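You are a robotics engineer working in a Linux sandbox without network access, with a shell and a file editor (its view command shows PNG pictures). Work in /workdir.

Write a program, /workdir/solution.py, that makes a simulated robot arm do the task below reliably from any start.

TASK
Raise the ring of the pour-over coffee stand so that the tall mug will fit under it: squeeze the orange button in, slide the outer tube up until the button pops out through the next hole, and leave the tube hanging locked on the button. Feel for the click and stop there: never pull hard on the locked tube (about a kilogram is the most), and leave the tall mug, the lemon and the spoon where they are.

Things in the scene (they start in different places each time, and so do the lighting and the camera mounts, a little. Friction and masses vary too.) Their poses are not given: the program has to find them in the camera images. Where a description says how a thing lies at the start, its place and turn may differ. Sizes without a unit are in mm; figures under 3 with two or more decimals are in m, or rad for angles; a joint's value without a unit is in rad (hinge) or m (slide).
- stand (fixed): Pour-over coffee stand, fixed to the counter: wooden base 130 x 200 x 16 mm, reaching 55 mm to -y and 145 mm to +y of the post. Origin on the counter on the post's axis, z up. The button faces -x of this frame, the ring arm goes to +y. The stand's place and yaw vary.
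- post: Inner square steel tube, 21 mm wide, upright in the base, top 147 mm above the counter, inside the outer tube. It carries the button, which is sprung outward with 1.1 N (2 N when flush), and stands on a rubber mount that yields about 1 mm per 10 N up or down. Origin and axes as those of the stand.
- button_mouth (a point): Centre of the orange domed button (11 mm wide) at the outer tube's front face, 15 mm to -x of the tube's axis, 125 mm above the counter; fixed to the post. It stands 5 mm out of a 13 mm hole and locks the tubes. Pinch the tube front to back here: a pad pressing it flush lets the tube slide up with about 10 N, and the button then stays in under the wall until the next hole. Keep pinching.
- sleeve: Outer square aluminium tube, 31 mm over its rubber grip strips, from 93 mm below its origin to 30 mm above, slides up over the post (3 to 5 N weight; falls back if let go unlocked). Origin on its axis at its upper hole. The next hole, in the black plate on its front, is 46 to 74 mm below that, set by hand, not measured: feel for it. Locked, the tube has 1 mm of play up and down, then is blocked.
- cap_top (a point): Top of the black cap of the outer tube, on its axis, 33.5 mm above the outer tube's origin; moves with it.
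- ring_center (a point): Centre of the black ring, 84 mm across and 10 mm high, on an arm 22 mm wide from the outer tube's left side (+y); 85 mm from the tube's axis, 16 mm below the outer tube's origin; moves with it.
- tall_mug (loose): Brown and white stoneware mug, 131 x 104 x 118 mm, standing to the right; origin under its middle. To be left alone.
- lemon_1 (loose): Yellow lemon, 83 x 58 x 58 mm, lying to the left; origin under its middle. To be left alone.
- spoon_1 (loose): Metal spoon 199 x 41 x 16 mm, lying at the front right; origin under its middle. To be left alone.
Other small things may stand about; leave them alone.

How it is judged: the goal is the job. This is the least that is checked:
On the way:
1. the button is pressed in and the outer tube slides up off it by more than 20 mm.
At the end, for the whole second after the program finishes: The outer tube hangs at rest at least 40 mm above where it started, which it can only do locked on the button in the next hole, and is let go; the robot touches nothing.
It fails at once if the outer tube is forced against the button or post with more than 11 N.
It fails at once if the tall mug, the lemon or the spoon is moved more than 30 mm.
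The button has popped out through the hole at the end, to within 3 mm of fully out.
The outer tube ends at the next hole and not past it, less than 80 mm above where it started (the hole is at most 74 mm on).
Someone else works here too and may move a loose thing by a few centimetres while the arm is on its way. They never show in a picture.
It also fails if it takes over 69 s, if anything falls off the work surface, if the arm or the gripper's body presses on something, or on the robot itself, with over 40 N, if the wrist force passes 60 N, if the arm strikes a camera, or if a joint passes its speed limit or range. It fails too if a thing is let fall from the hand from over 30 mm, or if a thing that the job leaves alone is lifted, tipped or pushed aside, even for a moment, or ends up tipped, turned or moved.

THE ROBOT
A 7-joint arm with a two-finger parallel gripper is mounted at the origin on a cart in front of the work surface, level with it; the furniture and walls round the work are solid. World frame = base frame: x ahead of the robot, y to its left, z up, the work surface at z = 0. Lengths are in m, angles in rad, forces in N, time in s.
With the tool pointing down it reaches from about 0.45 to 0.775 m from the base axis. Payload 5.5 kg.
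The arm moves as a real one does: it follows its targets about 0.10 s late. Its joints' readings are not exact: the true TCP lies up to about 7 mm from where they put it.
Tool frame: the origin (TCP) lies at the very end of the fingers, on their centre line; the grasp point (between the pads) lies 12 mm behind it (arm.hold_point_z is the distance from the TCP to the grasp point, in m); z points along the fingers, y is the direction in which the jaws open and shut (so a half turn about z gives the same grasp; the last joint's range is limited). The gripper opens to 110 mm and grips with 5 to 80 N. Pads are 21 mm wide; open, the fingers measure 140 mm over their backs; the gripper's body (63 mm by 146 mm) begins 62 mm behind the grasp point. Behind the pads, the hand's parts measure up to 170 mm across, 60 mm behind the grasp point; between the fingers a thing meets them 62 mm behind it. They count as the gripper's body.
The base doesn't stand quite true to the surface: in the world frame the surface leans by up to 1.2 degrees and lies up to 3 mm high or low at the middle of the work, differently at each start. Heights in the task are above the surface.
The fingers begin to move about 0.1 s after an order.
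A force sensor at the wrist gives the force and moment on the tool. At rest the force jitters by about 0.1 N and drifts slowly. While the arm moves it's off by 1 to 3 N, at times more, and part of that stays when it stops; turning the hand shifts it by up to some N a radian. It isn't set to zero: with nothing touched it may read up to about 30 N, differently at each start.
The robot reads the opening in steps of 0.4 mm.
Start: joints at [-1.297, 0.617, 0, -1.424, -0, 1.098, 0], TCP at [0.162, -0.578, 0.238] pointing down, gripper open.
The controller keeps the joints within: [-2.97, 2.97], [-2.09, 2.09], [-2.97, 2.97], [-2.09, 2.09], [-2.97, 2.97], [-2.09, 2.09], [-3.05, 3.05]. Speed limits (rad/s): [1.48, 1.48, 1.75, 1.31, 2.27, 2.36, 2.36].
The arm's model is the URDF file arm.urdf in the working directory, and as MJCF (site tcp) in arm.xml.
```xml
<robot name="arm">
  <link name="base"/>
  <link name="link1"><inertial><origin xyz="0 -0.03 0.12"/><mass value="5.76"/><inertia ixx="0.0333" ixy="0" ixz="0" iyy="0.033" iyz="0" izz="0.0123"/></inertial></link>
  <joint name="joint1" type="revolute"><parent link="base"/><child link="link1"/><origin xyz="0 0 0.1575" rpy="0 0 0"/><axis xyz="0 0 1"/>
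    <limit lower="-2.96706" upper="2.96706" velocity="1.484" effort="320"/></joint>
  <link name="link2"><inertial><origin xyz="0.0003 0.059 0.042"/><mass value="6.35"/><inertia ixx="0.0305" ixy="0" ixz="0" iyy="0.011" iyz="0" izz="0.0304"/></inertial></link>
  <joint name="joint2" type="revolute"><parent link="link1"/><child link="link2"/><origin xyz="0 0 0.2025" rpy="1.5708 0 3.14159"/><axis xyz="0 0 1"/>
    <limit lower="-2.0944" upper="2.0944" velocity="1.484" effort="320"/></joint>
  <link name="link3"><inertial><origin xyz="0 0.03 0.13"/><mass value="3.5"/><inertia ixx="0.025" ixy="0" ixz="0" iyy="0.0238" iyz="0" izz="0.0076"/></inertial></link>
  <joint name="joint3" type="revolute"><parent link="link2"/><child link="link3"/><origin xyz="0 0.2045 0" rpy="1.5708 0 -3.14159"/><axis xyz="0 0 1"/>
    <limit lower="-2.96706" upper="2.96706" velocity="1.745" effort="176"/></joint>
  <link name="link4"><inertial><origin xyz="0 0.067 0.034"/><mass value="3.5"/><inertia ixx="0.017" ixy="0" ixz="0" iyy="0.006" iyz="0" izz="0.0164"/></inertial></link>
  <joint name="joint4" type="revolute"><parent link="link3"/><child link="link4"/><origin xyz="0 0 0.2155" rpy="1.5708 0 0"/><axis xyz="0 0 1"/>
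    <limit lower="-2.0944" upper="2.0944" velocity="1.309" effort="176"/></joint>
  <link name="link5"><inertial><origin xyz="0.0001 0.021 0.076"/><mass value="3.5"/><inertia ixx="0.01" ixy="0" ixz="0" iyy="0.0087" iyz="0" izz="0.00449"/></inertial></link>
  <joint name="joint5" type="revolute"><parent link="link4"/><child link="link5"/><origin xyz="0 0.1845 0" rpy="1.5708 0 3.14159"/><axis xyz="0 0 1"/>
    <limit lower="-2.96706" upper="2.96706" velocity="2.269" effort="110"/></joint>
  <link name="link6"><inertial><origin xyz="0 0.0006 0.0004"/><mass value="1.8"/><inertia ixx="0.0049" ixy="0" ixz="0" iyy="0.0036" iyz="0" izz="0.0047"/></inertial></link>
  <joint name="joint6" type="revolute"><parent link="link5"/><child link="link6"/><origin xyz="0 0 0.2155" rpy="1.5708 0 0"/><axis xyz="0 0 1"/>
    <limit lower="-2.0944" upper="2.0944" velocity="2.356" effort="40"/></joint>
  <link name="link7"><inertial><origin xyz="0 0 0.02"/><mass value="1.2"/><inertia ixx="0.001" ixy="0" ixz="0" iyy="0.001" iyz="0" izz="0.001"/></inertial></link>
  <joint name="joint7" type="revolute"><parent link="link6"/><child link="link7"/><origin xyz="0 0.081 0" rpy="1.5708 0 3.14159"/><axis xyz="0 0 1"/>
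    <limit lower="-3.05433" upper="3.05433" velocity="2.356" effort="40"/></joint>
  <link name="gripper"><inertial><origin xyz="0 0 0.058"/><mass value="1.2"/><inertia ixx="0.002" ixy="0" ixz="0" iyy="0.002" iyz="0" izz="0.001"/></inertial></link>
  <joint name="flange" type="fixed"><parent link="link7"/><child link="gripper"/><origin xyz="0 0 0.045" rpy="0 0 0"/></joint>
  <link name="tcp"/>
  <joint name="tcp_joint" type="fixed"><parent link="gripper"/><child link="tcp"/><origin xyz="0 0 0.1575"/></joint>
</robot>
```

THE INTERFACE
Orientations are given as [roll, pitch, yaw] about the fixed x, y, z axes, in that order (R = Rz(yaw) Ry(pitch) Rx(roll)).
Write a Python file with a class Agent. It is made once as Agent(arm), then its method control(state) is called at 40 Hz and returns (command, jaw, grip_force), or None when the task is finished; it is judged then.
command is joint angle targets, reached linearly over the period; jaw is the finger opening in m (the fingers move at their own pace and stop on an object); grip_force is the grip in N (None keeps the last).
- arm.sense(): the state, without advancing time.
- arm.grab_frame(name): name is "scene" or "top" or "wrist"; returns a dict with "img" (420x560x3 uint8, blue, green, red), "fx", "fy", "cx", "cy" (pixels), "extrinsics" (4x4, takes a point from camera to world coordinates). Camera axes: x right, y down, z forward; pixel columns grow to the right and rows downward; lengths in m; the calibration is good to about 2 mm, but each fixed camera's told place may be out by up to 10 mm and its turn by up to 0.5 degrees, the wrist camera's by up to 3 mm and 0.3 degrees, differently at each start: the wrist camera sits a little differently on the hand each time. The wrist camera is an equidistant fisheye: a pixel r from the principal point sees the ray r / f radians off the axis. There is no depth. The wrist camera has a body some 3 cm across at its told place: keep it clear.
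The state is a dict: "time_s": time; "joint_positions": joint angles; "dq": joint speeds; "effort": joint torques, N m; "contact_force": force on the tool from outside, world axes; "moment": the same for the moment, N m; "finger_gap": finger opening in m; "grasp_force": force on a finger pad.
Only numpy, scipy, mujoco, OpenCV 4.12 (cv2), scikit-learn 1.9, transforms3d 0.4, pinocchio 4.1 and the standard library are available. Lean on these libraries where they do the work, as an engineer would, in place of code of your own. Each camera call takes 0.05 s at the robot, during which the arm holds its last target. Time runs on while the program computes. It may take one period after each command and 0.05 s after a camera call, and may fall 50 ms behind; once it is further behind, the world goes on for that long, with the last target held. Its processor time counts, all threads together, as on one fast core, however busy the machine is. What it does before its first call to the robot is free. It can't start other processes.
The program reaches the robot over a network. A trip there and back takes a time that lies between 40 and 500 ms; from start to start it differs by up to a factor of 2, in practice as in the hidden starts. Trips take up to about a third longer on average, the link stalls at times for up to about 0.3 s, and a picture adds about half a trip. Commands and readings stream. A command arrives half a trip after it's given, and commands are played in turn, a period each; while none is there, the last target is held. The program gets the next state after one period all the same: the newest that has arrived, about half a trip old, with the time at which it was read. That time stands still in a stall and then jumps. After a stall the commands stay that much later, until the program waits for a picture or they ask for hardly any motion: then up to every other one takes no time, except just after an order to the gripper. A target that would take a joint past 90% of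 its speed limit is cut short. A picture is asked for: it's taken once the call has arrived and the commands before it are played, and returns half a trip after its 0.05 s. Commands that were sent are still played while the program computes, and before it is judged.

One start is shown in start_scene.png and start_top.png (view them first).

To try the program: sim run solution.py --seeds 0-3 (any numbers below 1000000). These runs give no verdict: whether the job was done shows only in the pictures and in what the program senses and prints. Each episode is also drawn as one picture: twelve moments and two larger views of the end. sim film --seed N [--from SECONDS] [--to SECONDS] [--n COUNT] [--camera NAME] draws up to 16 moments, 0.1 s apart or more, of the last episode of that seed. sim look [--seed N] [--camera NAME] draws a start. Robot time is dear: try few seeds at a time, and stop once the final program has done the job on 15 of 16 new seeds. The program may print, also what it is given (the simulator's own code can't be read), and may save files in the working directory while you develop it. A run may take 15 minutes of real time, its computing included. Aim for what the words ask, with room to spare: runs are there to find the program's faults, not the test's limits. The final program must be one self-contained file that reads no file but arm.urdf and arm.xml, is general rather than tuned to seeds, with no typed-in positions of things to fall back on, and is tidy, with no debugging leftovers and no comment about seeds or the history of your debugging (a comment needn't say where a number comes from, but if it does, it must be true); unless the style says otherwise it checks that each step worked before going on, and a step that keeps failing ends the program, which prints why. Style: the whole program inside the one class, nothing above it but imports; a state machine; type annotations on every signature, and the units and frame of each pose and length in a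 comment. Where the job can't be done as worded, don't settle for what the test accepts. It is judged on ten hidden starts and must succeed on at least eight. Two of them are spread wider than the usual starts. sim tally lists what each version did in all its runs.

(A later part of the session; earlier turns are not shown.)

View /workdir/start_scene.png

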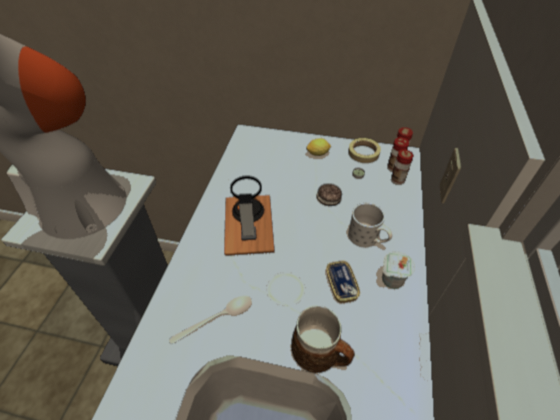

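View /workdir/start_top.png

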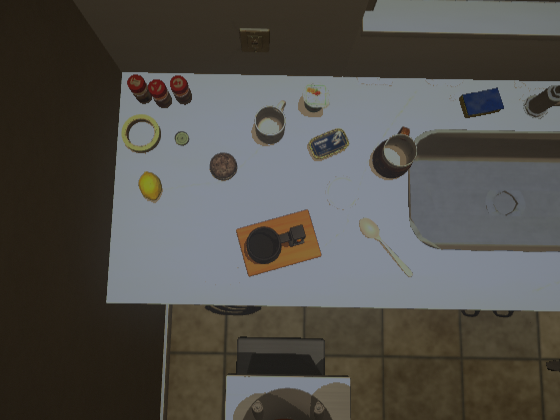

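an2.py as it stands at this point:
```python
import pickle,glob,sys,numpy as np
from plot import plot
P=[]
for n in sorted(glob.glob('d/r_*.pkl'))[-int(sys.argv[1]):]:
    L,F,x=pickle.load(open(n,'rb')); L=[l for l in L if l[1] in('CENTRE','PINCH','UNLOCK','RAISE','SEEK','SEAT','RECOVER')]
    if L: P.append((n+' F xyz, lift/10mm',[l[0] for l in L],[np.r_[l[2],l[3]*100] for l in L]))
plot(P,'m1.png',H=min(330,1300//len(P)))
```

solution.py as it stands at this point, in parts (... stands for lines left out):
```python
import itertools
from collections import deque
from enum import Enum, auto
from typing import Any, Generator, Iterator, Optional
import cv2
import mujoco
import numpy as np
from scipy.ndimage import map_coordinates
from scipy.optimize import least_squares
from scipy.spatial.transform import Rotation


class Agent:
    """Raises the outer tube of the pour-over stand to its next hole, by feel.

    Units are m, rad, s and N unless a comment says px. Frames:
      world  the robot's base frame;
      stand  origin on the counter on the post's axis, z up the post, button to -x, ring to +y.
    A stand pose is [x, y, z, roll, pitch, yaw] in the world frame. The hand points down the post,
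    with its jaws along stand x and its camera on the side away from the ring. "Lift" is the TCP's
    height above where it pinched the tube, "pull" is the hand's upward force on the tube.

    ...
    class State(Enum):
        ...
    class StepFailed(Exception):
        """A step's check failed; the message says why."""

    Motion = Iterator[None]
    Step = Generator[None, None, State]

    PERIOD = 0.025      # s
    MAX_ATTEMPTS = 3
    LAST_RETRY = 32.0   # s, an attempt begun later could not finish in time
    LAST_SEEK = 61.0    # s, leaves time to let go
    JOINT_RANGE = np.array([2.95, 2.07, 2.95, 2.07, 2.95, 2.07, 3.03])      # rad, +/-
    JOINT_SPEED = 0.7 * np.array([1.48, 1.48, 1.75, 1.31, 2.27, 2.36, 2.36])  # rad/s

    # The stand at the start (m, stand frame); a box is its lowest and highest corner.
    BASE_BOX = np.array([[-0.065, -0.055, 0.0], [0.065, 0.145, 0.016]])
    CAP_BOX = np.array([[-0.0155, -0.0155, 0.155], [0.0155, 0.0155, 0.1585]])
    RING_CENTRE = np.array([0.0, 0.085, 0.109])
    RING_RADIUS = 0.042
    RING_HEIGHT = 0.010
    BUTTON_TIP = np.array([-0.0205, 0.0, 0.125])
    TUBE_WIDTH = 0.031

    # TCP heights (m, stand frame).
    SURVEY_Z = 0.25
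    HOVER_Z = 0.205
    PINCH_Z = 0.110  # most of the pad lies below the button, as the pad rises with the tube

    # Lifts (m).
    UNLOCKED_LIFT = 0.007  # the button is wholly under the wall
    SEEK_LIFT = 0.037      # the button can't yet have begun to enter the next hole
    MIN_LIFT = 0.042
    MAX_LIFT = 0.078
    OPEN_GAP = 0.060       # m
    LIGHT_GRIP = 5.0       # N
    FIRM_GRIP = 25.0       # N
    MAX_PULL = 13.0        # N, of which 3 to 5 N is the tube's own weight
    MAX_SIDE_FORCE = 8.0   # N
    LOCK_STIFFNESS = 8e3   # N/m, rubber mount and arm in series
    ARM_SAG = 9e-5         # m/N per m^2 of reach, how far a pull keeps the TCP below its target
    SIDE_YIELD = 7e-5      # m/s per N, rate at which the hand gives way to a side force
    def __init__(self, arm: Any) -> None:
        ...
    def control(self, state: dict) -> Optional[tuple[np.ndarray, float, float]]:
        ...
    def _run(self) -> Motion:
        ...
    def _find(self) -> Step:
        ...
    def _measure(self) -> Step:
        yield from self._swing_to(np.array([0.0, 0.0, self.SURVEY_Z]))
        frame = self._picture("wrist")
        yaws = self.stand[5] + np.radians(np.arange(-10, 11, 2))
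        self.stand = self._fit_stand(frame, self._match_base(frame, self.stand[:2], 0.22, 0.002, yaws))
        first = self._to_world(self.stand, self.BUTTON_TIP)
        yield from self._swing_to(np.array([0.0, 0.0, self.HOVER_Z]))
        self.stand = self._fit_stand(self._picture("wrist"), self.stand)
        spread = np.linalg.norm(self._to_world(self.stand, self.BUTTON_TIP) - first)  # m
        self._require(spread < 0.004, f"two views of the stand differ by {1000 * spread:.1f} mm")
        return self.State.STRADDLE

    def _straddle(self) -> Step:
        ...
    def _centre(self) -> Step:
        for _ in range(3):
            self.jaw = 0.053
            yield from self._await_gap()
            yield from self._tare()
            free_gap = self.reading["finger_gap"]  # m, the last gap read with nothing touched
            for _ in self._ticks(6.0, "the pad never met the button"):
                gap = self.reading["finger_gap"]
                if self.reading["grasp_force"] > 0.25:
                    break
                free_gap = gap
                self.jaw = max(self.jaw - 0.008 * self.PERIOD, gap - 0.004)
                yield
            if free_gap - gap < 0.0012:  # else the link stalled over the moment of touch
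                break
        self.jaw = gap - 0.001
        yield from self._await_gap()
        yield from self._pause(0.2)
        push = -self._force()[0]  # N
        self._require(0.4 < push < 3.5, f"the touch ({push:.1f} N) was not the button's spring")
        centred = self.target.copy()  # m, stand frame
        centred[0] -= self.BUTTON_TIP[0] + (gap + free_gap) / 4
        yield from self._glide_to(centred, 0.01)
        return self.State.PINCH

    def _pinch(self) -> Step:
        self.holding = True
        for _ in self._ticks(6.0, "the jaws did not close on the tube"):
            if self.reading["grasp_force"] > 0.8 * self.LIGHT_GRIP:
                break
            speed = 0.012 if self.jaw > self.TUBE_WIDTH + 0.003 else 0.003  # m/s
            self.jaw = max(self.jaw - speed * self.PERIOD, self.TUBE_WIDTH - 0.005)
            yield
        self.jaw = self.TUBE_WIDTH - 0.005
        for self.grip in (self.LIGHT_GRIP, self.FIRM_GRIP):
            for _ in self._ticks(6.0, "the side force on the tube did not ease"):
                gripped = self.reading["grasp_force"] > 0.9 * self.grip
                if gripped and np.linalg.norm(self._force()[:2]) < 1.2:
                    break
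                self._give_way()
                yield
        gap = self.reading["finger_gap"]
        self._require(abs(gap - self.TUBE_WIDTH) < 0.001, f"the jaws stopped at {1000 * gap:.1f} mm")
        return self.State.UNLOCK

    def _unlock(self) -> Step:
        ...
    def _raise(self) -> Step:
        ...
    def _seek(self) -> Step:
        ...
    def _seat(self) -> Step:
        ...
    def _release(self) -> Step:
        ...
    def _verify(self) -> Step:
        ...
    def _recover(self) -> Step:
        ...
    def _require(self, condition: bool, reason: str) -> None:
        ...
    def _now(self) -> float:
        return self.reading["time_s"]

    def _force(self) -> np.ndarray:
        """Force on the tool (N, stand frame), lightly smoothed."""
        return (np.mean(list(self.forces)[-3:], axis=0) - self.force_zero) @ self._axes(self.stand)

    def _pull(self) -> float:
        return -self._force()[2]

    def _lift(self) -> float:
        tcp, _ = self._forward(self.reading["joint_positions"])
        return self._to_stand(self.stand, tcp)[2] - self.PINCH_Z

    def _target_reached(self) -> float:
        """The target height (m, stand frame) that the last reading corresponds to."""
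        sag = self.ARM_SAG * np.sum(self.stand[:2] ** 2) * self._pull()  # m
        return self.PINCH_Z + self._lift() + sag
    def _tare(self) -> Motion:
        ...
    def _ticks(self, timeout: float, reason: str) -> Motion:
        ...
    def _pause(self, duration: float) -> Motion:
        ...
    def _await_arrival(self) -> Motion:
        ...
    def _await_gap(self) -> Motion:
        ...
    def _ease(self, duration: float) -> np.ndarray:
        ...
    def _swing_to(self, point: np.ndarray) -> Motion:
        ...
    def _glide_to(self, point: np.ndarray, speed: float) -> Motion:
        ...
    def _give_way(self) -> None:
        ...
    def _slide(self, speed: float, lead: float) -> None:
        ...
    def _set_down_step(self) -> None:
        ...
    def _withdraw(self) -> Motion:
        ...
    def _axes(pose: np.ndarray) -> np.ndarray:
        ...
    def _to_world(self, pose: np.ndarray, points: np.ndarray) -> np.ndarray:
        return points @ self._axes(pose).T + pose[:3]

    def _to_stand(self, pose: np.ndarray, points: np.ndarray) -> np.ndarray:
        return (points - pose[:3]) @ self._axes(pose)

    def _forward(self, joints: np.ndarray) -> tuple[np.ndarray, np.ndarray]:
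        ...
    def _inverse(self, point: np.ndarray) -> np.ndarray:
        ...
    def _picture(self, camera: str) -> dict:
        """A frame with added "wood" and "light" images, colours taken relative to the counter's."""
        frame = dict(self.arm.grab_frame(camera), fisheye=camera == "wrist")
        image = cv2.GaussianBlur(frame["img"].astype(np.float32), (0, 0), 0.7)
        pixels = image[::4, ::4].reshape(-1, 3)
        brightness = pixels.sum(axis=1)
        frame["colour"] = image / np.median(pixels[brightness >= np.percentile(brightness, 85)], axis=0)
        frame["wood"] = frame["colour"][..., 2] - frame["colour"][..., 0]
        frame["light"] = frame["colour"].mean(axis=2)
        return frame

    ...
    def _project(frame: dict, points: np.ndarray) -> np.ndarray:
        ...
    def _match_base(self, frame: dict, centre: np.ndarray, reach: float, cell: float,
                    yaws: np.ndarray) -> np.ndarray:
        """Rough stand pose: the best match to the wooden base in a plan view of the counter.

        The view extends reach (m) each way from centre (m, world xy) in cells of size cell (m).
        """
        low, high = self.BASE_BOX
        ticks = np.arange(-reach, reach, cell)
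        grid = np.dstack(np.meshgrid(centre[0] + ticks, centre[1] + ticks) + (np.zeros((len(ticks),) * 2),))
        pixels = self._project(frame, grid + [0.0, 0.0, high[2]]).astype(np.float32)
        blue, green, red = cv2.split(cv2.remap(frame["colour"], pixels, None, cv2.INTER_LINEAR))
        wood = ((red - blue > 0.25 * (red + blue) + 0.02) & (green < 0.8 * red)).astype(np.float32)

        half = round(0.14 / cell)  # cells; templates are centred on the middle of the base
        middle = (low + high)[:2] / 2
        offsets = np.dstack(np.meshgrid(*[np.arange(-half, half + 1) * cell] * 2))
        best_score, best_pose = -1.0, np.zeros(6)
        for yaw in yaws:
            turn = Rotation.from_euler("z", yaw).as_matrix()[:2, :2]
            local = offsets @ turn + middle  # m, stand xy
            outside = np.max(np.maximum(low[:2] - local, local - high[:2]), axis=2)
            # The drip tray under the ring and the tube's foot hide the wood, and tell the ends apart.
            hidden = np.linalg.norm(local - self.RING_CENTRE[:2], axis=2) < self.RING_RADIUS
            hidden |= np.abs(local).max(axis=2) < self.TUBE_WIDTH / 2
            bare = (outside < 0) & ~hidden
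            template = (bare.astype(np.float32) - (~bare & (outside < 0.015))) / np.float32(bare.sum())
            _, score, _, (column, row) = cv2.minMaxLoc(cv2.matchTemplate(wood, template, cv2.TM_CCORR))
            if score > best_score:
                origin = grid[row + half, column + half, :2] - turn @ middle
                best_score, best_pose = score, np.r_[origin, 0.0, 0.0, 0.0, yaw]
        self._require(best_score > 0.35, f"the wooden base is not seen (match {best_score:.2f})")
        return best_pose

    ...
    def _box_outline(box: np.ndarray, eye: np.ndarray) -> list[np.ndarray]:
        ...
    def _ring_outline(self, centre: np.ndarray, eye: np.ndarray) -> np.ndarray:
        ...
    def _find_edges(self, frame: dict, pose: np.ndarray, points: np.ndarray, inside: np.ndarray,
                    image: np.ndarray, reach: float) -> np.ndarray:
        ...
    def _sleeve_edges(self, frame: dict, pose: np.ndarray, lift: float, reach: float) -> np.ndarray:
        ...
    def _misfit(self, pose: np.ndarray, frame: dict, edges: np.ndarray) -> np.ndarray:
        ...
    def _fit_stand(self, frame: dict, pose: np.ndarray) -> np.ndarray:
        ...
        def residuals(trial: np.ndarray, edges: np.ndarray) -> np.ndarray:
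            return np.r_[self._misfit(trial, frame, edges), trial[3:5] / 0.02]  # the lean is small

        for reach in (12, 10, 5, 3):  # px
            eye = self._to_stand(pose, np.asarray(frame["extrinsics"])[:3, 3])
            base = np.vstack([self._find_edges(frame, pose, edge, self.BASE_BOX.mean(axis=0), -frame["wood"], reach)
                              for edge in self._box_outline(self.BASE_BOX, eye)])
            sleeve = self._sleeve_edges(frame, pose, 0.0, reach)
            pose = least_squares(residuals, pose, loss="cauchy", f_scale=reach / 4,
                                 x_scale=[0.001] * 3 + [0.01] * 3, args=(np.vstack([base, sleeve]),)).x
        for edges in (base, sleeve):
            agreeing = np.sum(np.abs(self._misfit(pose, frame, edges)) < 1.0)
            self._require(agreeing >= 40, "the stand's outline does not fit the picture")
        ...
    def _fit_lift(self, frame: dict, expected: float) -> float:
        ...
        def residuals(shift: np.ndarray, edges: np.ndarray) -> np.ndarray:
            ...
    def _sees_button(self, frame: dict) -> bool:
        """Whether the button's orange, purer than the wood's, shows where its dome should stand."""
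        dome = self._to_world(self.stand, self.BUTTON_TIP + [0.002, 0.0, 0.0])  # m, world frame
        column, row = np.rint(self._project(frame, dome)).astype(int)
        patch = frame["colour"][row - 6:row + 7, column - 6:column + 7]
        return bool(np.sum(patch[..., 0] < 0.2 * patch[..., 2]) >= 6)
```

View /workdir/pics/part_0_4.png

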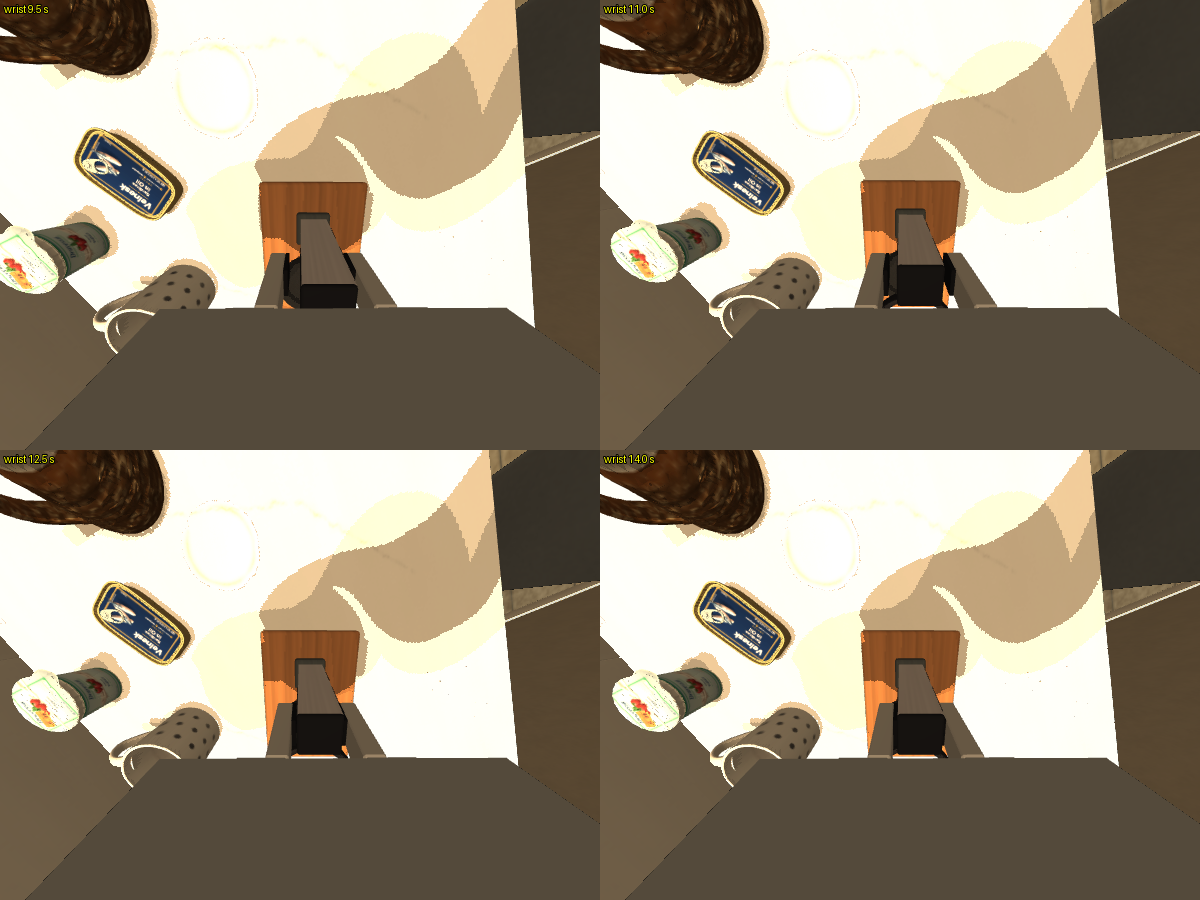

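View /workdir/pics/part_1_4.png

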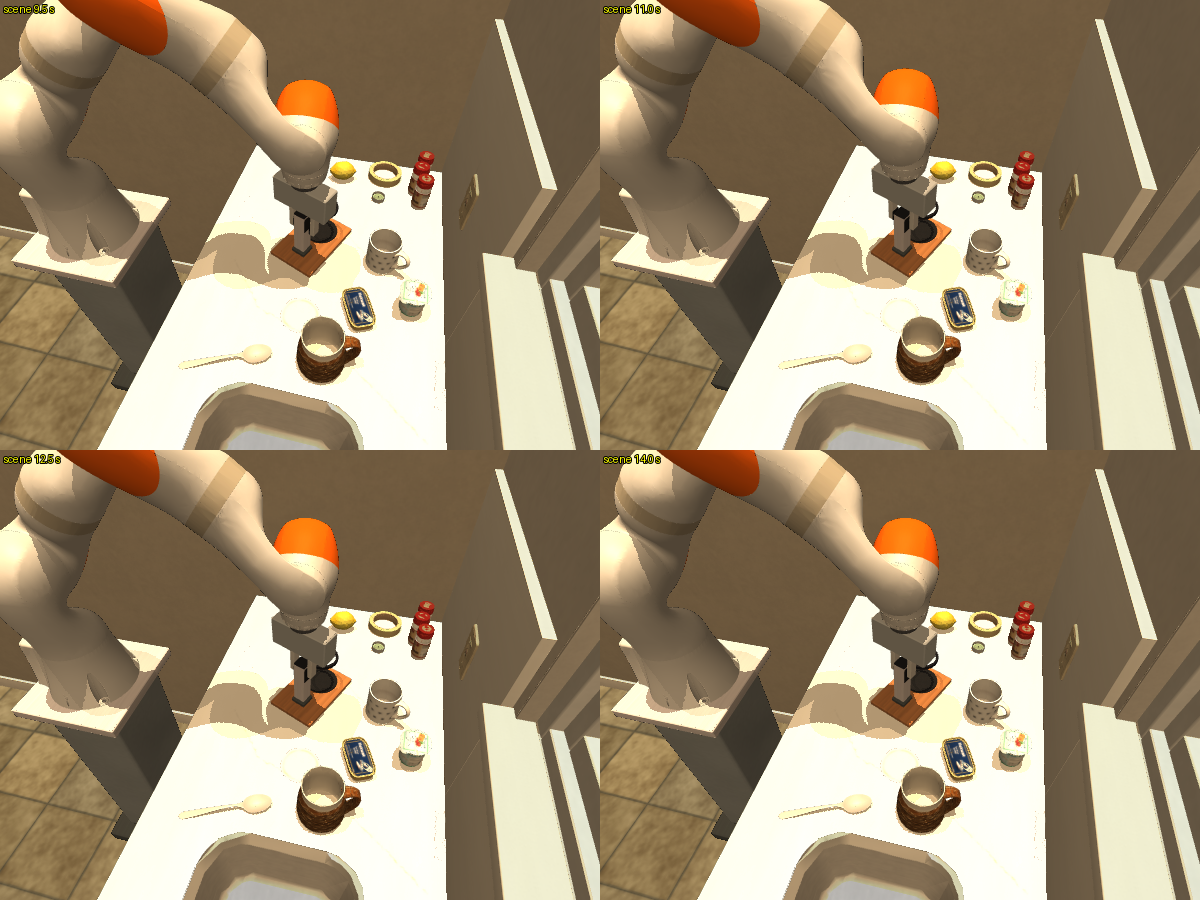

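```bash
cd /workdir; sed -i 's/PINCH_Z = 0.110  # most of the pad lies below the button, as the pad rises with the tube/PINCH_Z = 0.112  # the middle of the pad is at the button/' solution.py; python mkdev.py; tail -7 fault.py | sed 's/\.022/.034/g' > tail.txt; cat dev.py tail.txt > fault.py; tail -9 fault.py; sim run fault.py --seeds 5; python an2.py 1
```

View /workdir/m1.png

```text
            print(o); print('xy',[np.round([l[4] for l in s.L if l[1]==n][0][:2]*1000,2).tolist() for n in('PINCH','UNLOCK','SEAT') if any(l[1]==n for l in s.L)])
        return r
    def _pinch(s):
        if not s.failures:
            yield from s._glide_to(s.target+[0,0,.034],.02); s.stand[:3]+=s._axes(s.stand)[:,2]*.034; s.target[2]-=.034
        return (yield from super()._pinch())
    def _measure(s):
        if s.failures: s.stand[:3]-=s._axes(s.stand)[:,2]*.034
        return (yield from super()._measure())
seed 5: ran (60.1 s)
  peaks (forces smoothed over 0.04 s; joint_speed as a share of its limit): {'wrist_N': 13.23, 'joint_speed': 0.69}
  printed:
    UNLOCK failed at 18.2 s: the tube is still locked
    Click at a lift of 72.0 mm.
    Done: the tube hangs 73.0 mm higher and the button is out.
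    FIND 0.0, MEASURE 0.0, STRADDLE 4.5, CENTRE 7.5, PINCH 10.6, UNLOCK 15.1, RECOVER 18.2, MEASURE 21.4, STRADDLE 23.5, CENTRE 26.6, PINCH 29.7, UNLOCK 31.8, RAISE 36.9, SEEK 40.8, SEAT 54.6, RELEASE 55.7, VERIFY 57.5, DONE 58.5
    d/r_1799222912542825981.pkl stand [ 0.596  0.059 -0.004] [  1.2  -0.4 -12.8] slide 5.0
    STRADDLE pull -0.6..0.7 side 0.7; CENTRE pull -0.2..0.2 side 1.5; PINCH pull -0.5..1.7 side 2.0; UNLOCK pull 1.0..13.0 side 2.3; RAISE pull 4.5..6.1 side 1.1; SEEK pull -1.2..5.8 side 1.4; SEAT pull 0.7..4.5 side 1.1; 
    xy [[0.9, 0.0], [0.99, -0.0], [1.23, 0.18]]
seed 5 drawn, picture: /workdir/pics/film_8_5.png
1 run
```

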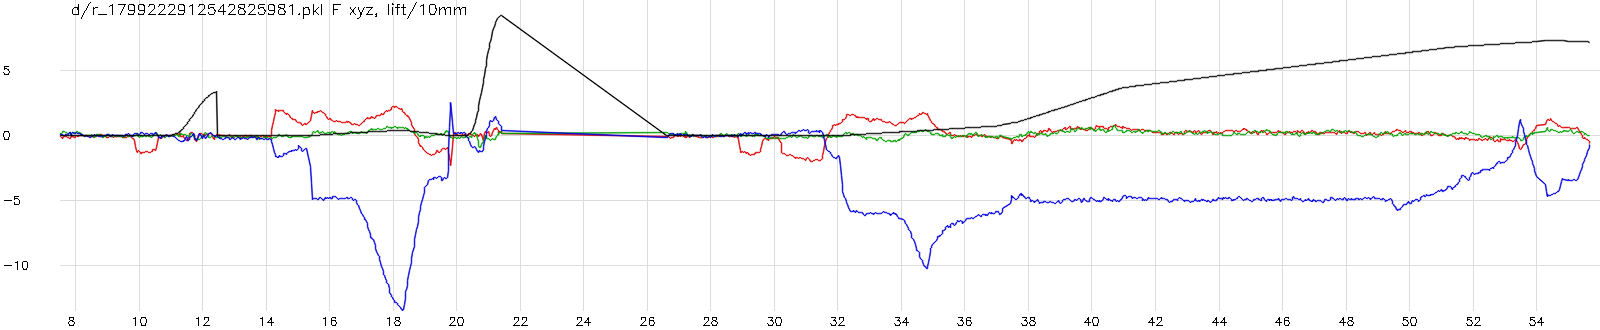

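```bash
cd /workdir; python - <<'E'
s=open('solution.py').read()
def rep(a,b):
    global s
    assert s.count(a)==1,a; s=s.replace(a,b)
rep("""        for self.grip in (self.LIGHT_GRIP, self.FIRM_GRIP):
""","""        for grip in (self.LIGHT_GRIP, self.FIRM_GRIP):
            self.grip = grip
""")
rep("LAST_RETRY = 32.0","LAST_RETRY = 30.0")
rep("""            self.jaw = 0.053
""","""            self.jaw, self.grip = 0.053, self.LIGHT_GRIP
""")
rep("""        grid = np.dstack(np.meshgrid(centre[0] + ticks, centre[1] + ticks) + (np.zeros((len(ticks),) * 2),))
        pixels = self._project(frame, grid + [0.0, 0.0, high[2]]).astype(np.float32)
""","""        xs, ys = np.meshgrid(centre[0] + ticks, centre[1] + ticks)
        grid = np.dstack([xs, ys, np.full_like(xs, high[2])])  # m, world frame
        pixels = self._project(frame, grid).astype(np.float32)
""")
rep("""        first = self._to_world(self.stand, self.BUTTON_TIP)
""","""        first = self._to_world(self.stand, self.BUTTON_TIP)  # m, world frame
""")
rep("""    def _lift(self) -> float:
""","""    def _lift(self) -> float:
        \"\"\"The TCP's height (m, along the post) above the pinch height, as last read.\"\"\"
""")
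rep("""    def _pull(self) -> float:
""","""    def _pull(self) -> float:
        \"\"\"The hand's force on the tube (N, up the post).\"\"\"
""")
rep("""        return points @ self._axes(pose).T""","""        \"\"\"Points (m) from the stand frame to the world frame.\"\"\"
        return points @ self._axes(pose).T""")
rep("""        return (points - pose[:3]) @""","""        \"\"\"Points (m) from the world frame to the stand frame.\"\"\"
        return (points - pose[:3]) @""")
rep("""            base = np.vstack([self._find_edges(frame, pose, edge, self.BASE_BOX.mean(axis=0), -frame["wood"], reach)
""","""            middle = self.BASE_BOX.mean(axis=0)  # m, stand frame
            base = np.vstack([self._find_edges(frame, pose, edge, middle, -frame["wood"], reach)
""")
rep('''"""A frame with added "wood" and "light" images, colours taken relative to the counter's."""''','''"""A frame with added images: "colour" (relative to the counter's), "wood" and "light"."""''')
rep("""    Units are m, rad, s and N unless a comment says px. Frames:""","""    Units are m, rad, s and N throughout, and px in pictures. Frames:""")
open('solution.py','w').write(s)
E
sim run solution.py --seeds 100-103; sim run solution.py --seeds 104-107
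```

```text
seed 100: ran (33.17 s)
  peaks (forces smoothed over 0.04 s; joint_speed as a share of its limit): {'wrist_N': 10.36, 'joint_speed': 0.69}
  printed:
    Click at a lift of 46.2 mm.
    Done: the tube hangs 47.1 mm higher and the button is out.
seed 101: ran (39.09 s)
  peaks (forces smoothed over 0.04 s; joint_speed as a share of its limit): {'wrist_N': 9.95, 'joint_speed': 0.69}
  printed:
    Click at a lift of 65.2 mm.
    Done: the tube hangs 66.4 mm higher and the button is out.
seed 102: ran (34.75 s)
  peaks (forces smoothed over 0.04 s; joint_speed as a share of its limit): {'wrist_N': 9.54, 'joint_speed': 0.69}
  printed:
    Click at a lift of 54.2 mm.
    Done: the tube hangs 54.7 mm higher and the button is out.
seed 103: ran (33.07 s)
  peaks (forces smoothed over 0.04 s; joint_speed as a share of its limit): {'wrist_N': 9.55, 'joint_speed': 0.69}
  printed:
    Click at a lift of 49.4 mm.
    Done: the tube hangs 50.5 mm higher and the button is out.
seed 100 drawn, picture: /workdir/pics/film_12_100.png
seed 101 drawn, picture: /workdir/pics/film_12_101.png
seed 102 drawn, picture: /workdir/pics/film_12_102.png
seed 103 drawn, picture: /workdir/pics/film_12_103.png
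4 run
seed 104: ran (37.08 s)
  peaks (forces smoothed over 0.04 s; joint_speed as a share of its limit): {'wrist_N': 9.81, 'joint_speed': 0.69}
  printed:
    Click at a lift of 63.0 mm.
    VERIFY failed at 35.5 s: the button is not seen standing out
    Stopped: the job is not confirmed done.
seed 105: ran (38.32 s)
  peaks (forces smoothed over 0.04 s; joint_speed as a share of its limit): {'wrist_N': 10.04, 'joint_speed': 0.69}
  printed:
    Click at a lift of 62.3 mm.
    Done: the tube hangs 63.0 mm higher and the button is out.
seed 106: ran (31.64 s)
  peaks (forces smoothed over 0.04 s; joint_speed as a share of its limit): {'wrist_N': 9.97, 'joint_speed': 0.69}
  printed:
    Click at a lift of 46.4 mm.
    VERIFY failed at 30.1 s: the button is not seen standing out
    Stopped: the job is not confirmed done.
seed 107: ran (36.43 s)
  peaks (forces smoothed over 0.04 s; joint_speed as a share of its limit): {'wrist_N': 9.58, 'joint_speed': 0.69}
  printed:
    Click at a lift of 59.6 mm.
    Done: the tube hangs 60.6 mm higher and the button is out.
seed 104 drawn, picture: /workdir/pics/film_16_104.png
seed 105 drawn, picture: /workdir/pics/film_16_105.png
seed 106 drawn, picture: /workdir/pics/film_16_106.png
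seed 107 drawn, picture: /workdir/pics/film_16_107.png
4 run
```

```bash
cd /workdir; python mkdev.py; sim run dev.py --seeds 104,106 || true; cat > an4.py <<'E'
import pickle,glob,sys,numpy as np,cv2
from solution import Agent
np.set_printoptions(precision=2,suppress=True,linewidth=150)
class A:
    def grab_frame(s,c): return s.f
arm=A(); a=Agent(arm); ims=[]
for n in sorted(glob.glob('d/r_*.pkl')):
    L,F,x=pickle.load(open(n,'rb'))
    if x[2]>.015: continue
    arm.f=F[-1][0]; f=a._picture('wrist'); a.stand=x
    c,r=np.rint(a._project(f,a._to_world(x,a.BUTTON_TIP+[.002,0,0]))).astype(int); P=f['colour'][r-6:r+7,c-6:c+7]
    print(n,a._sees_button(f),np.sort((P[...,0]/P[...,2]).ravel())[[0,5,20,40,80]],a._to_stand(x,f['extrinsics'][:3,3])*1e3)
    im=cv2.resize((255*(f['img'][r-25:r+25,c-25:c+25]/255)**.6).astype(np.uint8),None,fx=8,fy=8,interpolation=0); cv2.circle(im,(204,204),3,(0,255,0),-1); ims.append(im)
while len(ims)%4: ims.append(ims[0]*0)
cv2.imwrite('m2.png',np.vstack([np.hstack(ims[i:i+4]) for i in range(0,len(ims),4)]))
E
python an4.py
```

View /workdir/m2.png

```text
seed 104: ran (37.08 s)
  peaks (forces smoothed over 0.04 s; joint_speed as a share of its limit): {'wrist_N': 9.81, 'joint_speed': 0.69}
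  printed:
    Click at a lift of 63.0 mm.
    VERIFY failed at 35.5 s: the button is not seen standing out
    Stopped: the job is not confirmed done.
    FIND 0.0, MEASURE 0.0, STRADDLE 4.3, CENTRE 7.4, PINCH 9.8, UNLOCK 12.1, RAISE 17.1, SEEK 20.8, SEAT 31.7, RELEASE 32.8, VERIFY 34.6
    d/r_1799223047576743684.pkl stand [0.533 0.137 0.   ] [  0.7   0.3 -21.7] slide 4.7
    STRADDLE pull -0.6..0.7 side 0.6; CENTRE pull -0.2..0.4 side 1.3; PINCH pull -0.3..1.3 side 1.6; UNLOCK pull 1.4..9.9 side 1.7; RAISE pull 4.0..5.5 side 0.8; SEEK pull -1.6..5.3 side 1.1; SEAT pull 0.8..4.3 side 0.8; 
    xy [[-0.7, 0.0], [-0.7, 0.0], [-0.48, 0.26]]
seed 106: ran (31.64 s)
  peaks (forces smoothed over 0.04 s; joint_speed as a share of its limit): {'wrist_N': 9.97, 'joint_speed': 0.69}
  printed:
    Click at a lift of 46.4 mm.
    VERIFY failed at 30.1 s: the button is not seen standing out
    Stopped: the job is not confirmed done.
    FIND 0.0, MEASURE 0.0, STRADDLE 3.7, CENTRE 6.8, PINCH 9.5, UNLOCK 11.9, RAISE 16.9, SEEK 20.7, SEAT 26.1, RELEASE 27.2, VERIFY 29.1
    d/r_1799223047595618398.pkl stand [ 0.495 -0.129 -0.004] [ 0.5 -1.7 -2.6] slide 4.9
    STRADDLE pull -0.5..0.5 side 0.5; CENTRE pull -0.3..0.2 side 1.3; PINCH pull -0.1..1.3 side 1.7; UNLOCK pull 1.7..10.2 side 1.7; RAISE pull 4.5..5.9 side 1.4; SEEK pull -1.6..5.9 side 1.6; SEAT pull 0.8..4.5 side 0.9; 
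    xy [[-0.17, 0.0], [-0.18, -0.01], [0.46, -0.02]]
seed 104 drawn, picture: /workdir/pics/film_18_104.png
seed 106 drawn, picture: /workdir/pics/film_18_106.png
2 run
d/r_1799222754010768470.pkl True [0.13 0.15 0.2  0.32 0.41] [-41.48 -80.65 406.86]
d/r_1799222754029159623.pkl True [0.08 0.09 0.13 0.23 0.38] [-41.48 -80.65 412.85]
d/r_1799222754131174606.pkl True [0.03 0.04 0.09 0.22 0.33] [-41.48 -80.64 398.74]
d/r_1799222912542825981.pkl True [0.03 0.03 0.07 0.18 0.24] [-41.48 -80.64 414.03]
d/r_1799223047576743684.pkl False [0.21 0.23 0.26 0.4  0.48] [-41.46 -80.64 405.12]
d/r_1799223047595618398.pkl False [0.2  0.22 0.27 0.37 0.43] [-41.47 -80.65 388.53]
```

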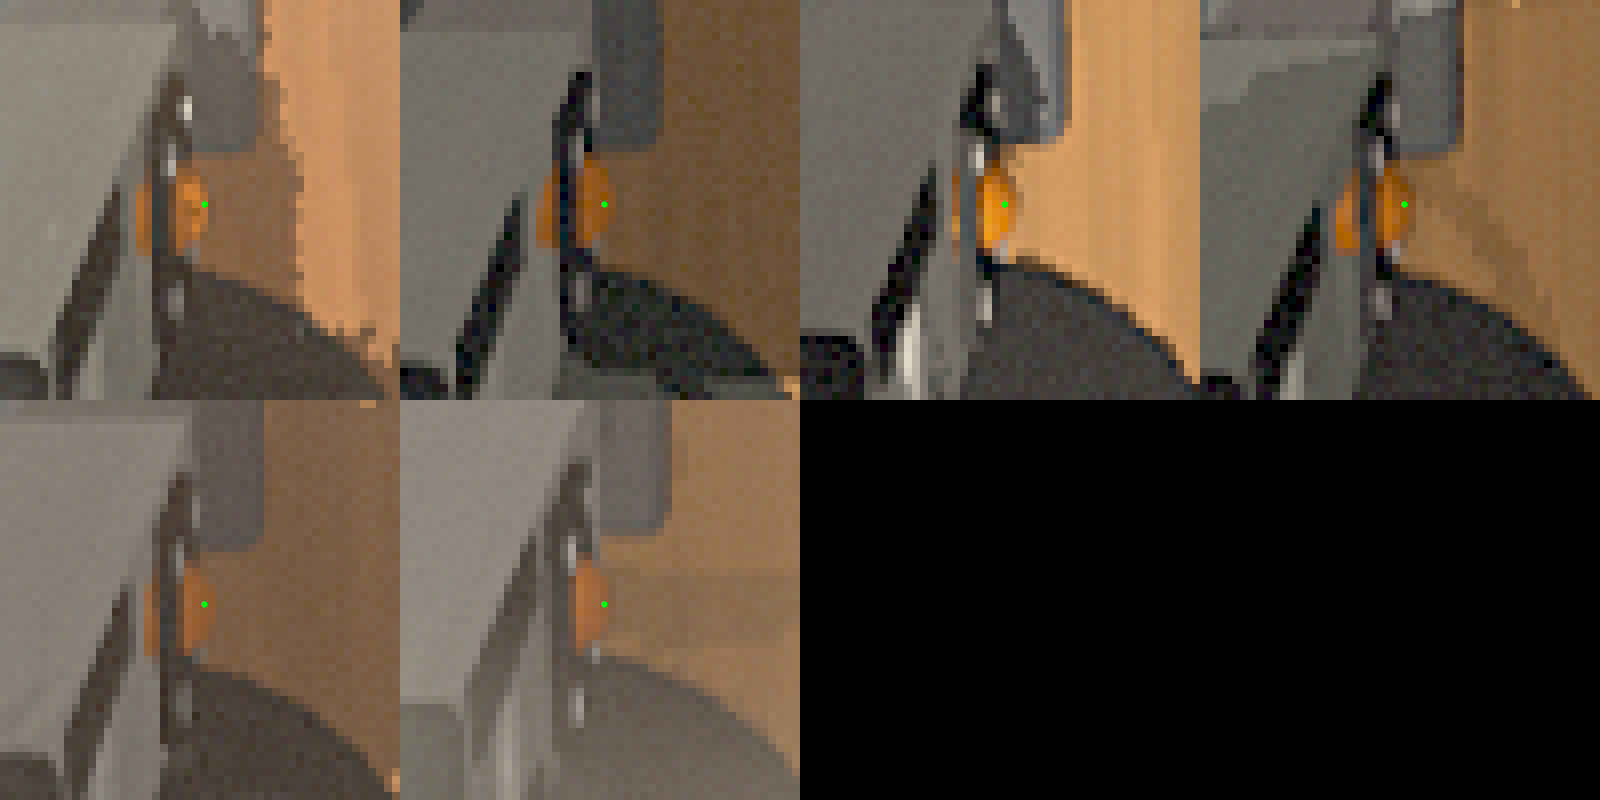

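```bash
cd /workdir; python - <<'E'
s=open('solution.py').read()
def rep(a,b):
    global s
    assert s.count(a)==1,a; s=s.replace(a,b)
rep("""        pixels = image[::4, ::4].reshape(-1, 3)
""","""        black = np.percentile(image[::4, ::4].reshape(-1, 3), 0.5, axis=0)  # haze lifts the blacks
        image = np.maximum(image - black.astype(np.float32), 0.0)
        pixels = image[::4, ::4].reshape(-1, 3)
""")
rep("""        return bool(np.sum(patch[..., 0] < 0.2 * patch[..., 2]) >= 6)""","""        blue, red = patch[..., 0], patch[..., 2]
        return bool(np.sum((blue < 0.2 * red) & (red > 0.15)) >= 6)""")
open('solution.py','w').write(s)
E
python an4.py; cat > an5.py <<'E'
import pickle,glob,numpy as np,cv2,re
src=open('solution.py').read().replace("        self._require(best_score >","        print('  match %.2f'%best_score,end='')\n        self._require(best_score >").replace("            self._require(agreeing","            print(' agree',agreeing,end='')\n            self._require(agreeing").replace("        return bool(np.sum(","        print(' btn',np.sum((blue < 0.2 * red) & (red > 0.15)),end='')\n        return bool(np.sum(")
exec(src); np.set_printoptions(precision=2,suppress=True,linewidth=150)
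class A:
    def grab_frame(s,c): return s.f
arm=A(); a=Agent(arm)
for n in sorted(glob.glob('d/r_*.pkl')):
    L,F,x=pickle.load(open(n,'rb'))
    arm.f=F[0][0]; p=a._match_base(a._picture('top'),np.array([.62,0]),.45,.004,np.radians(np.arange(-180,180,5)))
    arm.f=F[1][0]; f=a._picture('wrist'); p1=a._fit_stand(f,a._match_base(f,p[:2],.22,.002,p[5]+np.radians(np.arange(-10,11,2))))
    arm.f=F[2][0]; p2=a._fit_stand(a._picture('wrist'),p1); a.stand=p2
    arm.f=F[-1][0]; f=a._picture('wrist'); a._sees_button(f)
    a.stand=p2+np.r_[a._axes(p2)[:,0]*-.009,0,0,0]; a._sees_button(f)
    print(' ',(p2-p1)*1e3,(p2-p)[[0,1,5]]*1e3)
E
python an5.py
```

```text
d/r_1799222754010768470.pkl True [0.04 0.06 0.09 0.18 0.3 ] [-41.48 -80.65 406.86]
d/r_1799222754029159623.pkl True [0.   0.   0.03 0.09 0.26] [-41.48 -80.65 412.85]
d/r_1799222754131174606.pkl True [0.   0.01 0.04 0.18 0.3 ] [-41.48 -80.64 398.74]
d/r_1799222912542825981.pkl True [0.   0.   0.02 0.12 0.21] [-41.48 -80.64 414.03]
d/r_1799223047576743684.pkl True [0.15 0.17 0.21 0.38 0.48] [-41.46 -80.64 405.12]
d/r_1799223047595618398.pkl True [0.12 0.14 0.19 0.35 0.43] [-41.47 -80.65 388.53]
  match 0.81  match 0.78 agree 92 agree 94 agree 89 agree 81 btn 42 btn 0  [-0.34 -0.13 -0.04 -1.25 -2.01 -0.77] [14.97 -7.85  7.23]
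  match 0.76  match 0.76 agree 88 agree 88 agree 87 agree 104 btn 53 btn 1  [-0.39 -0.5   0.56  0.22  0.66 -0.84] [ 8.78  7.02 -9.35]
  match 0.80  match 0.79 agree 91 agree 92 agree 86 agree 83 btn 42 btn 0  [-0.13 -0.47  0.59 -3.09  1.07  0.9 ] [-0.95  0.64 19.73]
  match 0.86  match 0.76 agree 82 agree 93 agree 81 agree 93 btn 34 btn 0  [-0.7  -0.36  0.49 -0.48  1.57 -0.35] [17.5  -2.17 15.75]
  match 0.82  match 0.78 agree 63 agree 91 agree 73 agree 69 btn 68 btn 17  [-0.02  0.07 -0.44 -1.89 -2.35 -0.25] [ 9.53  0.78 39.3 ]
  match 0.79  match 0.63 agree 88 agree 81 agree 88 agree 86 btn 17 btn 0  [-0.19 -0.94  1.19 -0.82 -0.24 -0.79] [ 17.89   1.27 -30.54]
  match 0.78  match 0.66 agree 64 agree 86 agree 67 agree 81 btn 26 btn 0  [-0.58 -0.33  0.77 -2.12 -0.98 -1.94] [12.66  6.02 40.73]
```

```bash
cd /workdir; python - <<'E'
s=open('solution.py').read()
i=s.index("        dome = self._to_world")
s=s[:i]+'''        def blue_to_red(point: np.ndarray) -> np.ndarray:
            column, row = np.rint(self._project(frame, self._to_world(self.stand, point))).astype(int)
            patch = frame["colour"][row - 6:row + 7, column - 6:column + 7]
            return (patch[..., 0] + 0.01) / (patch[..., 2] + 0.01)

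        dome = self.BUTTON_TIP + [0.002, 0.0, 0.0]           # m, stand frame
        wood = np.array([-0.05, 0.02, self.BASE_BOX[1, 2]])  # m, stand frame, a bare spot of the base
        return bool(np.sum(blue_to_red(dome) < 0.6 * np.median(blue_to_red(wood))) >= 6)
'''
open('solution.py','w').write(s)
a=open('an5.py').read().replace("np.sum((blue < 0.2 * red) & (red > 0.15))","np.sum(blue_to_red(dome) < 0.6 * np.median(blue_to_red(wood)))")
open('an5.py','w').write(a)
E
python an5.py
```

```text
  match 0.81  match 0.78 agree 92 agree 94 agree 89 agree 81 btn 40 btn 0  [-0.34 -0.13 -0.04 -1.25 -2.01 -0.77] [14.97 -7.85  7.23]
  match 0.76  match 0.76 agree 88 agree 88 agree 87 agree 104 btn 49 btn 0  [-0.39 -0.5   0.56  0.22  0.66 -0.84] [ 8.78  7.02 -9.35]
  match 0.80  match 0.79 agree 91 agree 92 agree 86 agree 83 btn 40 btn 0  [-0.13 -0.47  0.59 -3.09  1.07  0.9 ] [-0.95  0.64 19.73]
  match 0.86  match 0.76 agree 82 agree 93 agree 81 agree 93 btn 29 btn 0  [-0.7  -0.36  0.49 -0.48  1.57 -0.35] [17.5  -2.17 15.75]
  match 0.82  match 0.78 agree 63 agree 91 agree 73 agree 69 btn 38 btn 0  [-0.02  0.07 -0.44 -1.89 -2.35 -0.25] [ 9.53  0.78 39.3 ]
  match 0.79  match 0.63 agree 88 agree 81 agree 88 agree 86 btn 29 btn 0  [-0.19 -0.94  1.19 -0.82 -0.24 -0.79] [ 17.89   1.27 -30.54]
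  match 0.78  match 0.66 agree 64 agree 86 agree 67 agree 81 btn 30 btn 0  [-0.58 -0.33  0.77 -2.12 -0.98 -1.94] [12.66  6.02 40.73]
```

```bash
cd /workdir; md5sum solution.py; sim run solution.py --seeds 200-203 | grep -v drawn; sim run solution.py --seeds 204-207 | grep -v drawn
```

```text
5ca63405cfc3d730619537bbb0bb730d  solution.py
seed 200: ran (36.51 s)
  peaks (forces smoothed over 0.04 s; joint_speed as a share of its limit): {'wrist_N': 9.93, 'joint_speed': 0.7}
  printed:
    Click at a lift of 57.4 mm.
    Done: the tube hangs 59.0 mm higher and the button is out.
seed 201: ran (34.14 s)
  peaks (forces smoothed over 0.04 s; joint_speed as a share of its limit): {'wrist_N': 9.61, 'joint_speed': 0.69}
  printed:
    Click at a lift of 54.2 mm.
    Done: the tube hangs 55.7 mm higher and the button is out.
seed 202: ran (38.44 s)
  peaks (forces smoothed over 0.04 s; joint_speed as a share of its limit): {'wrist_N': 10.23, 'joint_speed': 0.69}
  printed:
    Click at a lift of 65.0 mm.
    Done: the tube hangs 65.7 mm higher and the button is out.
seed 203: ran (40.39 s)
  peaks (forces smoothed over 0.04 s; joint_speed as a share of its limit): {'wrist_N': 9.43, 'joint_speed': 0.69}
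  printed:
    Click at a lift of 64.6 mm.
    Done: the tube hangs 65.4 mm higher and the button is out.
4 run
seed 204: ran (41.38 s)
  peaks (forces smoothed over 0.04 s; joint_speed as a share of its limit): {'wrist_N': 9.55, 'joint_speed': 0.69}
  printed:
    Click at a lift of 73.1 mm.
    Done: the tube hangs 73.6 mm higher and the button is out.
seed 205: ran (38.46 s)
  peaks (forces smoothed over 0.04 s; joint_speed as a share of its limit): {'wrist_N': 11.33, 'joint_speed': 0.68}
  printed:
    Click at a lift of 61.7 mm.
    Done: the tube hangs 61.9 mm higher and the button is out.
seed 206: ran (32.54 s)
  peaks (forces smoothed over 0.04 s; joint_speed as a share of its limit): {'wrist_N': 10.2, 'joint_speed': 0.69}
  printed:
    Click at a lift of 48.5 mm.
    Done: the tube hangs 49.4 mm higher and the button is out.
seed 207: ran (33.42 s)
  peaks (forces smoothed over 0.04 s; joint_speed as a share of its limit): {'wrist_N': 10.43, 'joint_speed': 0.7}
  printed:
    Click at a lift of 50.7 mm.
    Done: the tube hangs 52.3 mm higher and the button is out.
4 run
```

```bash
cd /workdir; sim run solution.py --seeds 208-211 | grep -v drawn; sim run solution.py --seeds 212-215 | grep -v drawn; sim tally; python - <<'E'
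import cv2,glob,numpy as np
ims=[cv2.resize(cv2.imread(glob.glob(f'pics/film_*_{s}.png')[0])[675:,:600][60:330,120:480],(400,300)) for s in range(200,216)]
cv2.imwrite('m2.png',np.vstack([np.hstack(ims[i:i+4]) for i in range(0,16,4)]))
E
```

View /workdir/m2.png

```text
seed 208: ran (33.2 s)
  peaks (forces smoothed over 0.04 s; joint_speed as a share of its limit): {'wrist_N': 9.5, 'joint_speed': 0.69}
  printed:
    Click at a lift of 47.5 mm.
    Done: the tube hangs 48.3 mm higher and the button is out.
seed 209: ran (41.04 s)
  peaks (forces smoothed over 0.04 s; joint_speed as a share of its limit): {'wrist_N': 9.18, 'joint_speed': 0.69}
  printed:
    Click at a lift of 69.6 mm.
    Done: the tube hangs 70.2 mm higher and the button is out.
seed 210: ran (42.81 s)
  peaks (forces smoothed over 0.04 s; joint_speed as a share of its limit): {'wrist_N': 10.15, 'joint_speed': 0.7}
  printed:
    Click at a lift of 73.0 mm.
    Done: the tube hangs 73.9 mm higher and the button is out.
seed 211: ran (38.58 s)
  peaks (forces smoothed over 0.04 s; joint_speed as a share of its limit): {'wrist_N': 11.06, 'joint_speed': 0.69}
  printed:
    Click at a lift of 64.4 mm.
    Done: the tube hangs 65.6 mm higher and the button is out.
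4 run
seed 212: ran (39.18 s)
  peaks (forces smoothed over 0.04 s; joint_speed as a share of its limit): {'wrist_N': 10.63, 'joint_speed': 0.69}
  printed:
    Click at a lift of 68.6 mm.
    Done: the tube hangs 69.3 mm higher and the button is out.
seed 213: ran (38.37 s)
  peaks (forces smoothed over 0.04 s; joint_speed as a share of its limit): {'wrist_N': 10.08, 'joint_speed': 0.69}
  printed:
    Click at a lift of 62.3 mm.
    Done: the tube hangs 64.2 mm higher and the button is out.
seed 214: ran (37.43 s)
  peaks (forces smoothed over 0.04 s; joint_speed as a share of its limit): {'wrist_N': 9.88, 'joint_speed': 0.69}
  printed:
    Click at a lift of 60.3 mm.
    Done: the tube hangs 61.4 mm higher and the button is out.
seed 215: ran (37.18 s)
  peaks (forces smoothed over 0.04 s; joint_speed as a share of its limit): {'wrist_N': 9.28, 'joint_speed': 0.69}
  printed:
    Click at a lift of 58.8 mm.
    Done: the tube hangs 59.6 mm higher and the button is out.
4 run
version 1, p0.py: 1 runs, on seeds 0; peak wrist force 0 N, highest fall 0 mm, largest shift of a thing to be left alone 0 mm
version 2, p1.py: 1 runs, on seeds 0; peak wrist force 3 N, highest fall 0 mm, largest shift of a thing to be left alone 0 mm
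version 3, p2.py: 1 runs, on seeds 0; peak wrist force 14 N, highest fall 0 mm, largest shift of a thing to be left alone 0 mm
version 4, dev.py: 3 runs, on seeds 1-3; peak wrist force 10 N, highest fall 0 mm, largest shift of a thing to be left alone 0 mm
version 5, fault.py: 1 runs, on seeds 4; peak wrist force 11 N, highest fall 0 mm, largest shift of a thing to be left alone 0 mm
version 6, fault.py: 1 runs, on seeds 5; peak wrist force 13 N, highest fall 0 mm, largest shift of a thing to be left alone 0 mm
version 7, solution.py: 8 runs, on seeds 100-107; peak wrist force 10 N, highest fall 0 mm, largest shift of a thing to be left alone 0 mm
version 8, dev.py: 2 runs, on seeds 104,106; peak wrist force 10 N, highest fall 0 mm, largest shift of a thing to be left alone 0 mm
version 9, solution.py as it stands: 16 runs, on seeds 200-215; peak wrist force 11 N, highest fall 0 mm, largest shift of a thing to be left alone 0 mm
```

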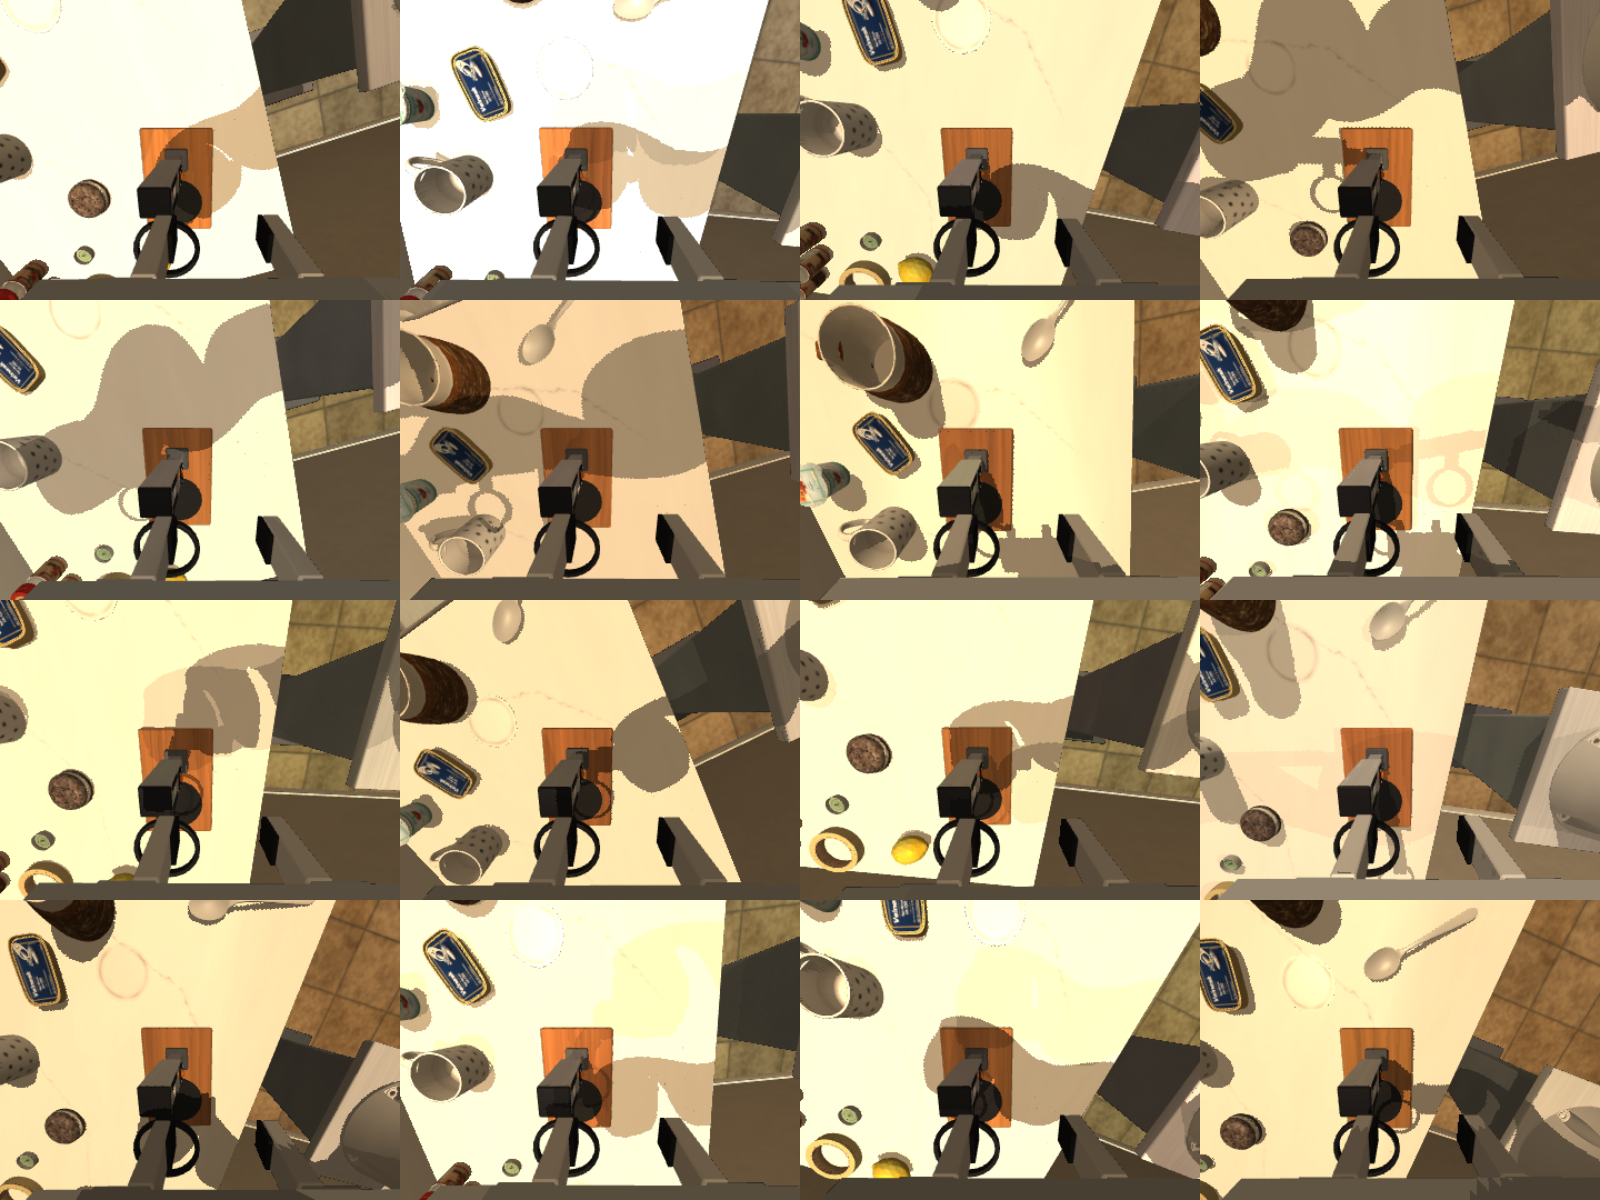

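```bash
cd /workdir; rm -rf d __pycache__ p[012].py top.py fit*.py an*.py off.py plot.py mkdev.py dev.py fault.py tail.txt m[123].png; md5sum solution.py; ls
```

```text
5ca63405cfc3d730619537bbb0bb730d  solution.py
arm.urdf
arm.xml
pics
solution.py
start_scene.png
start_top.png
```

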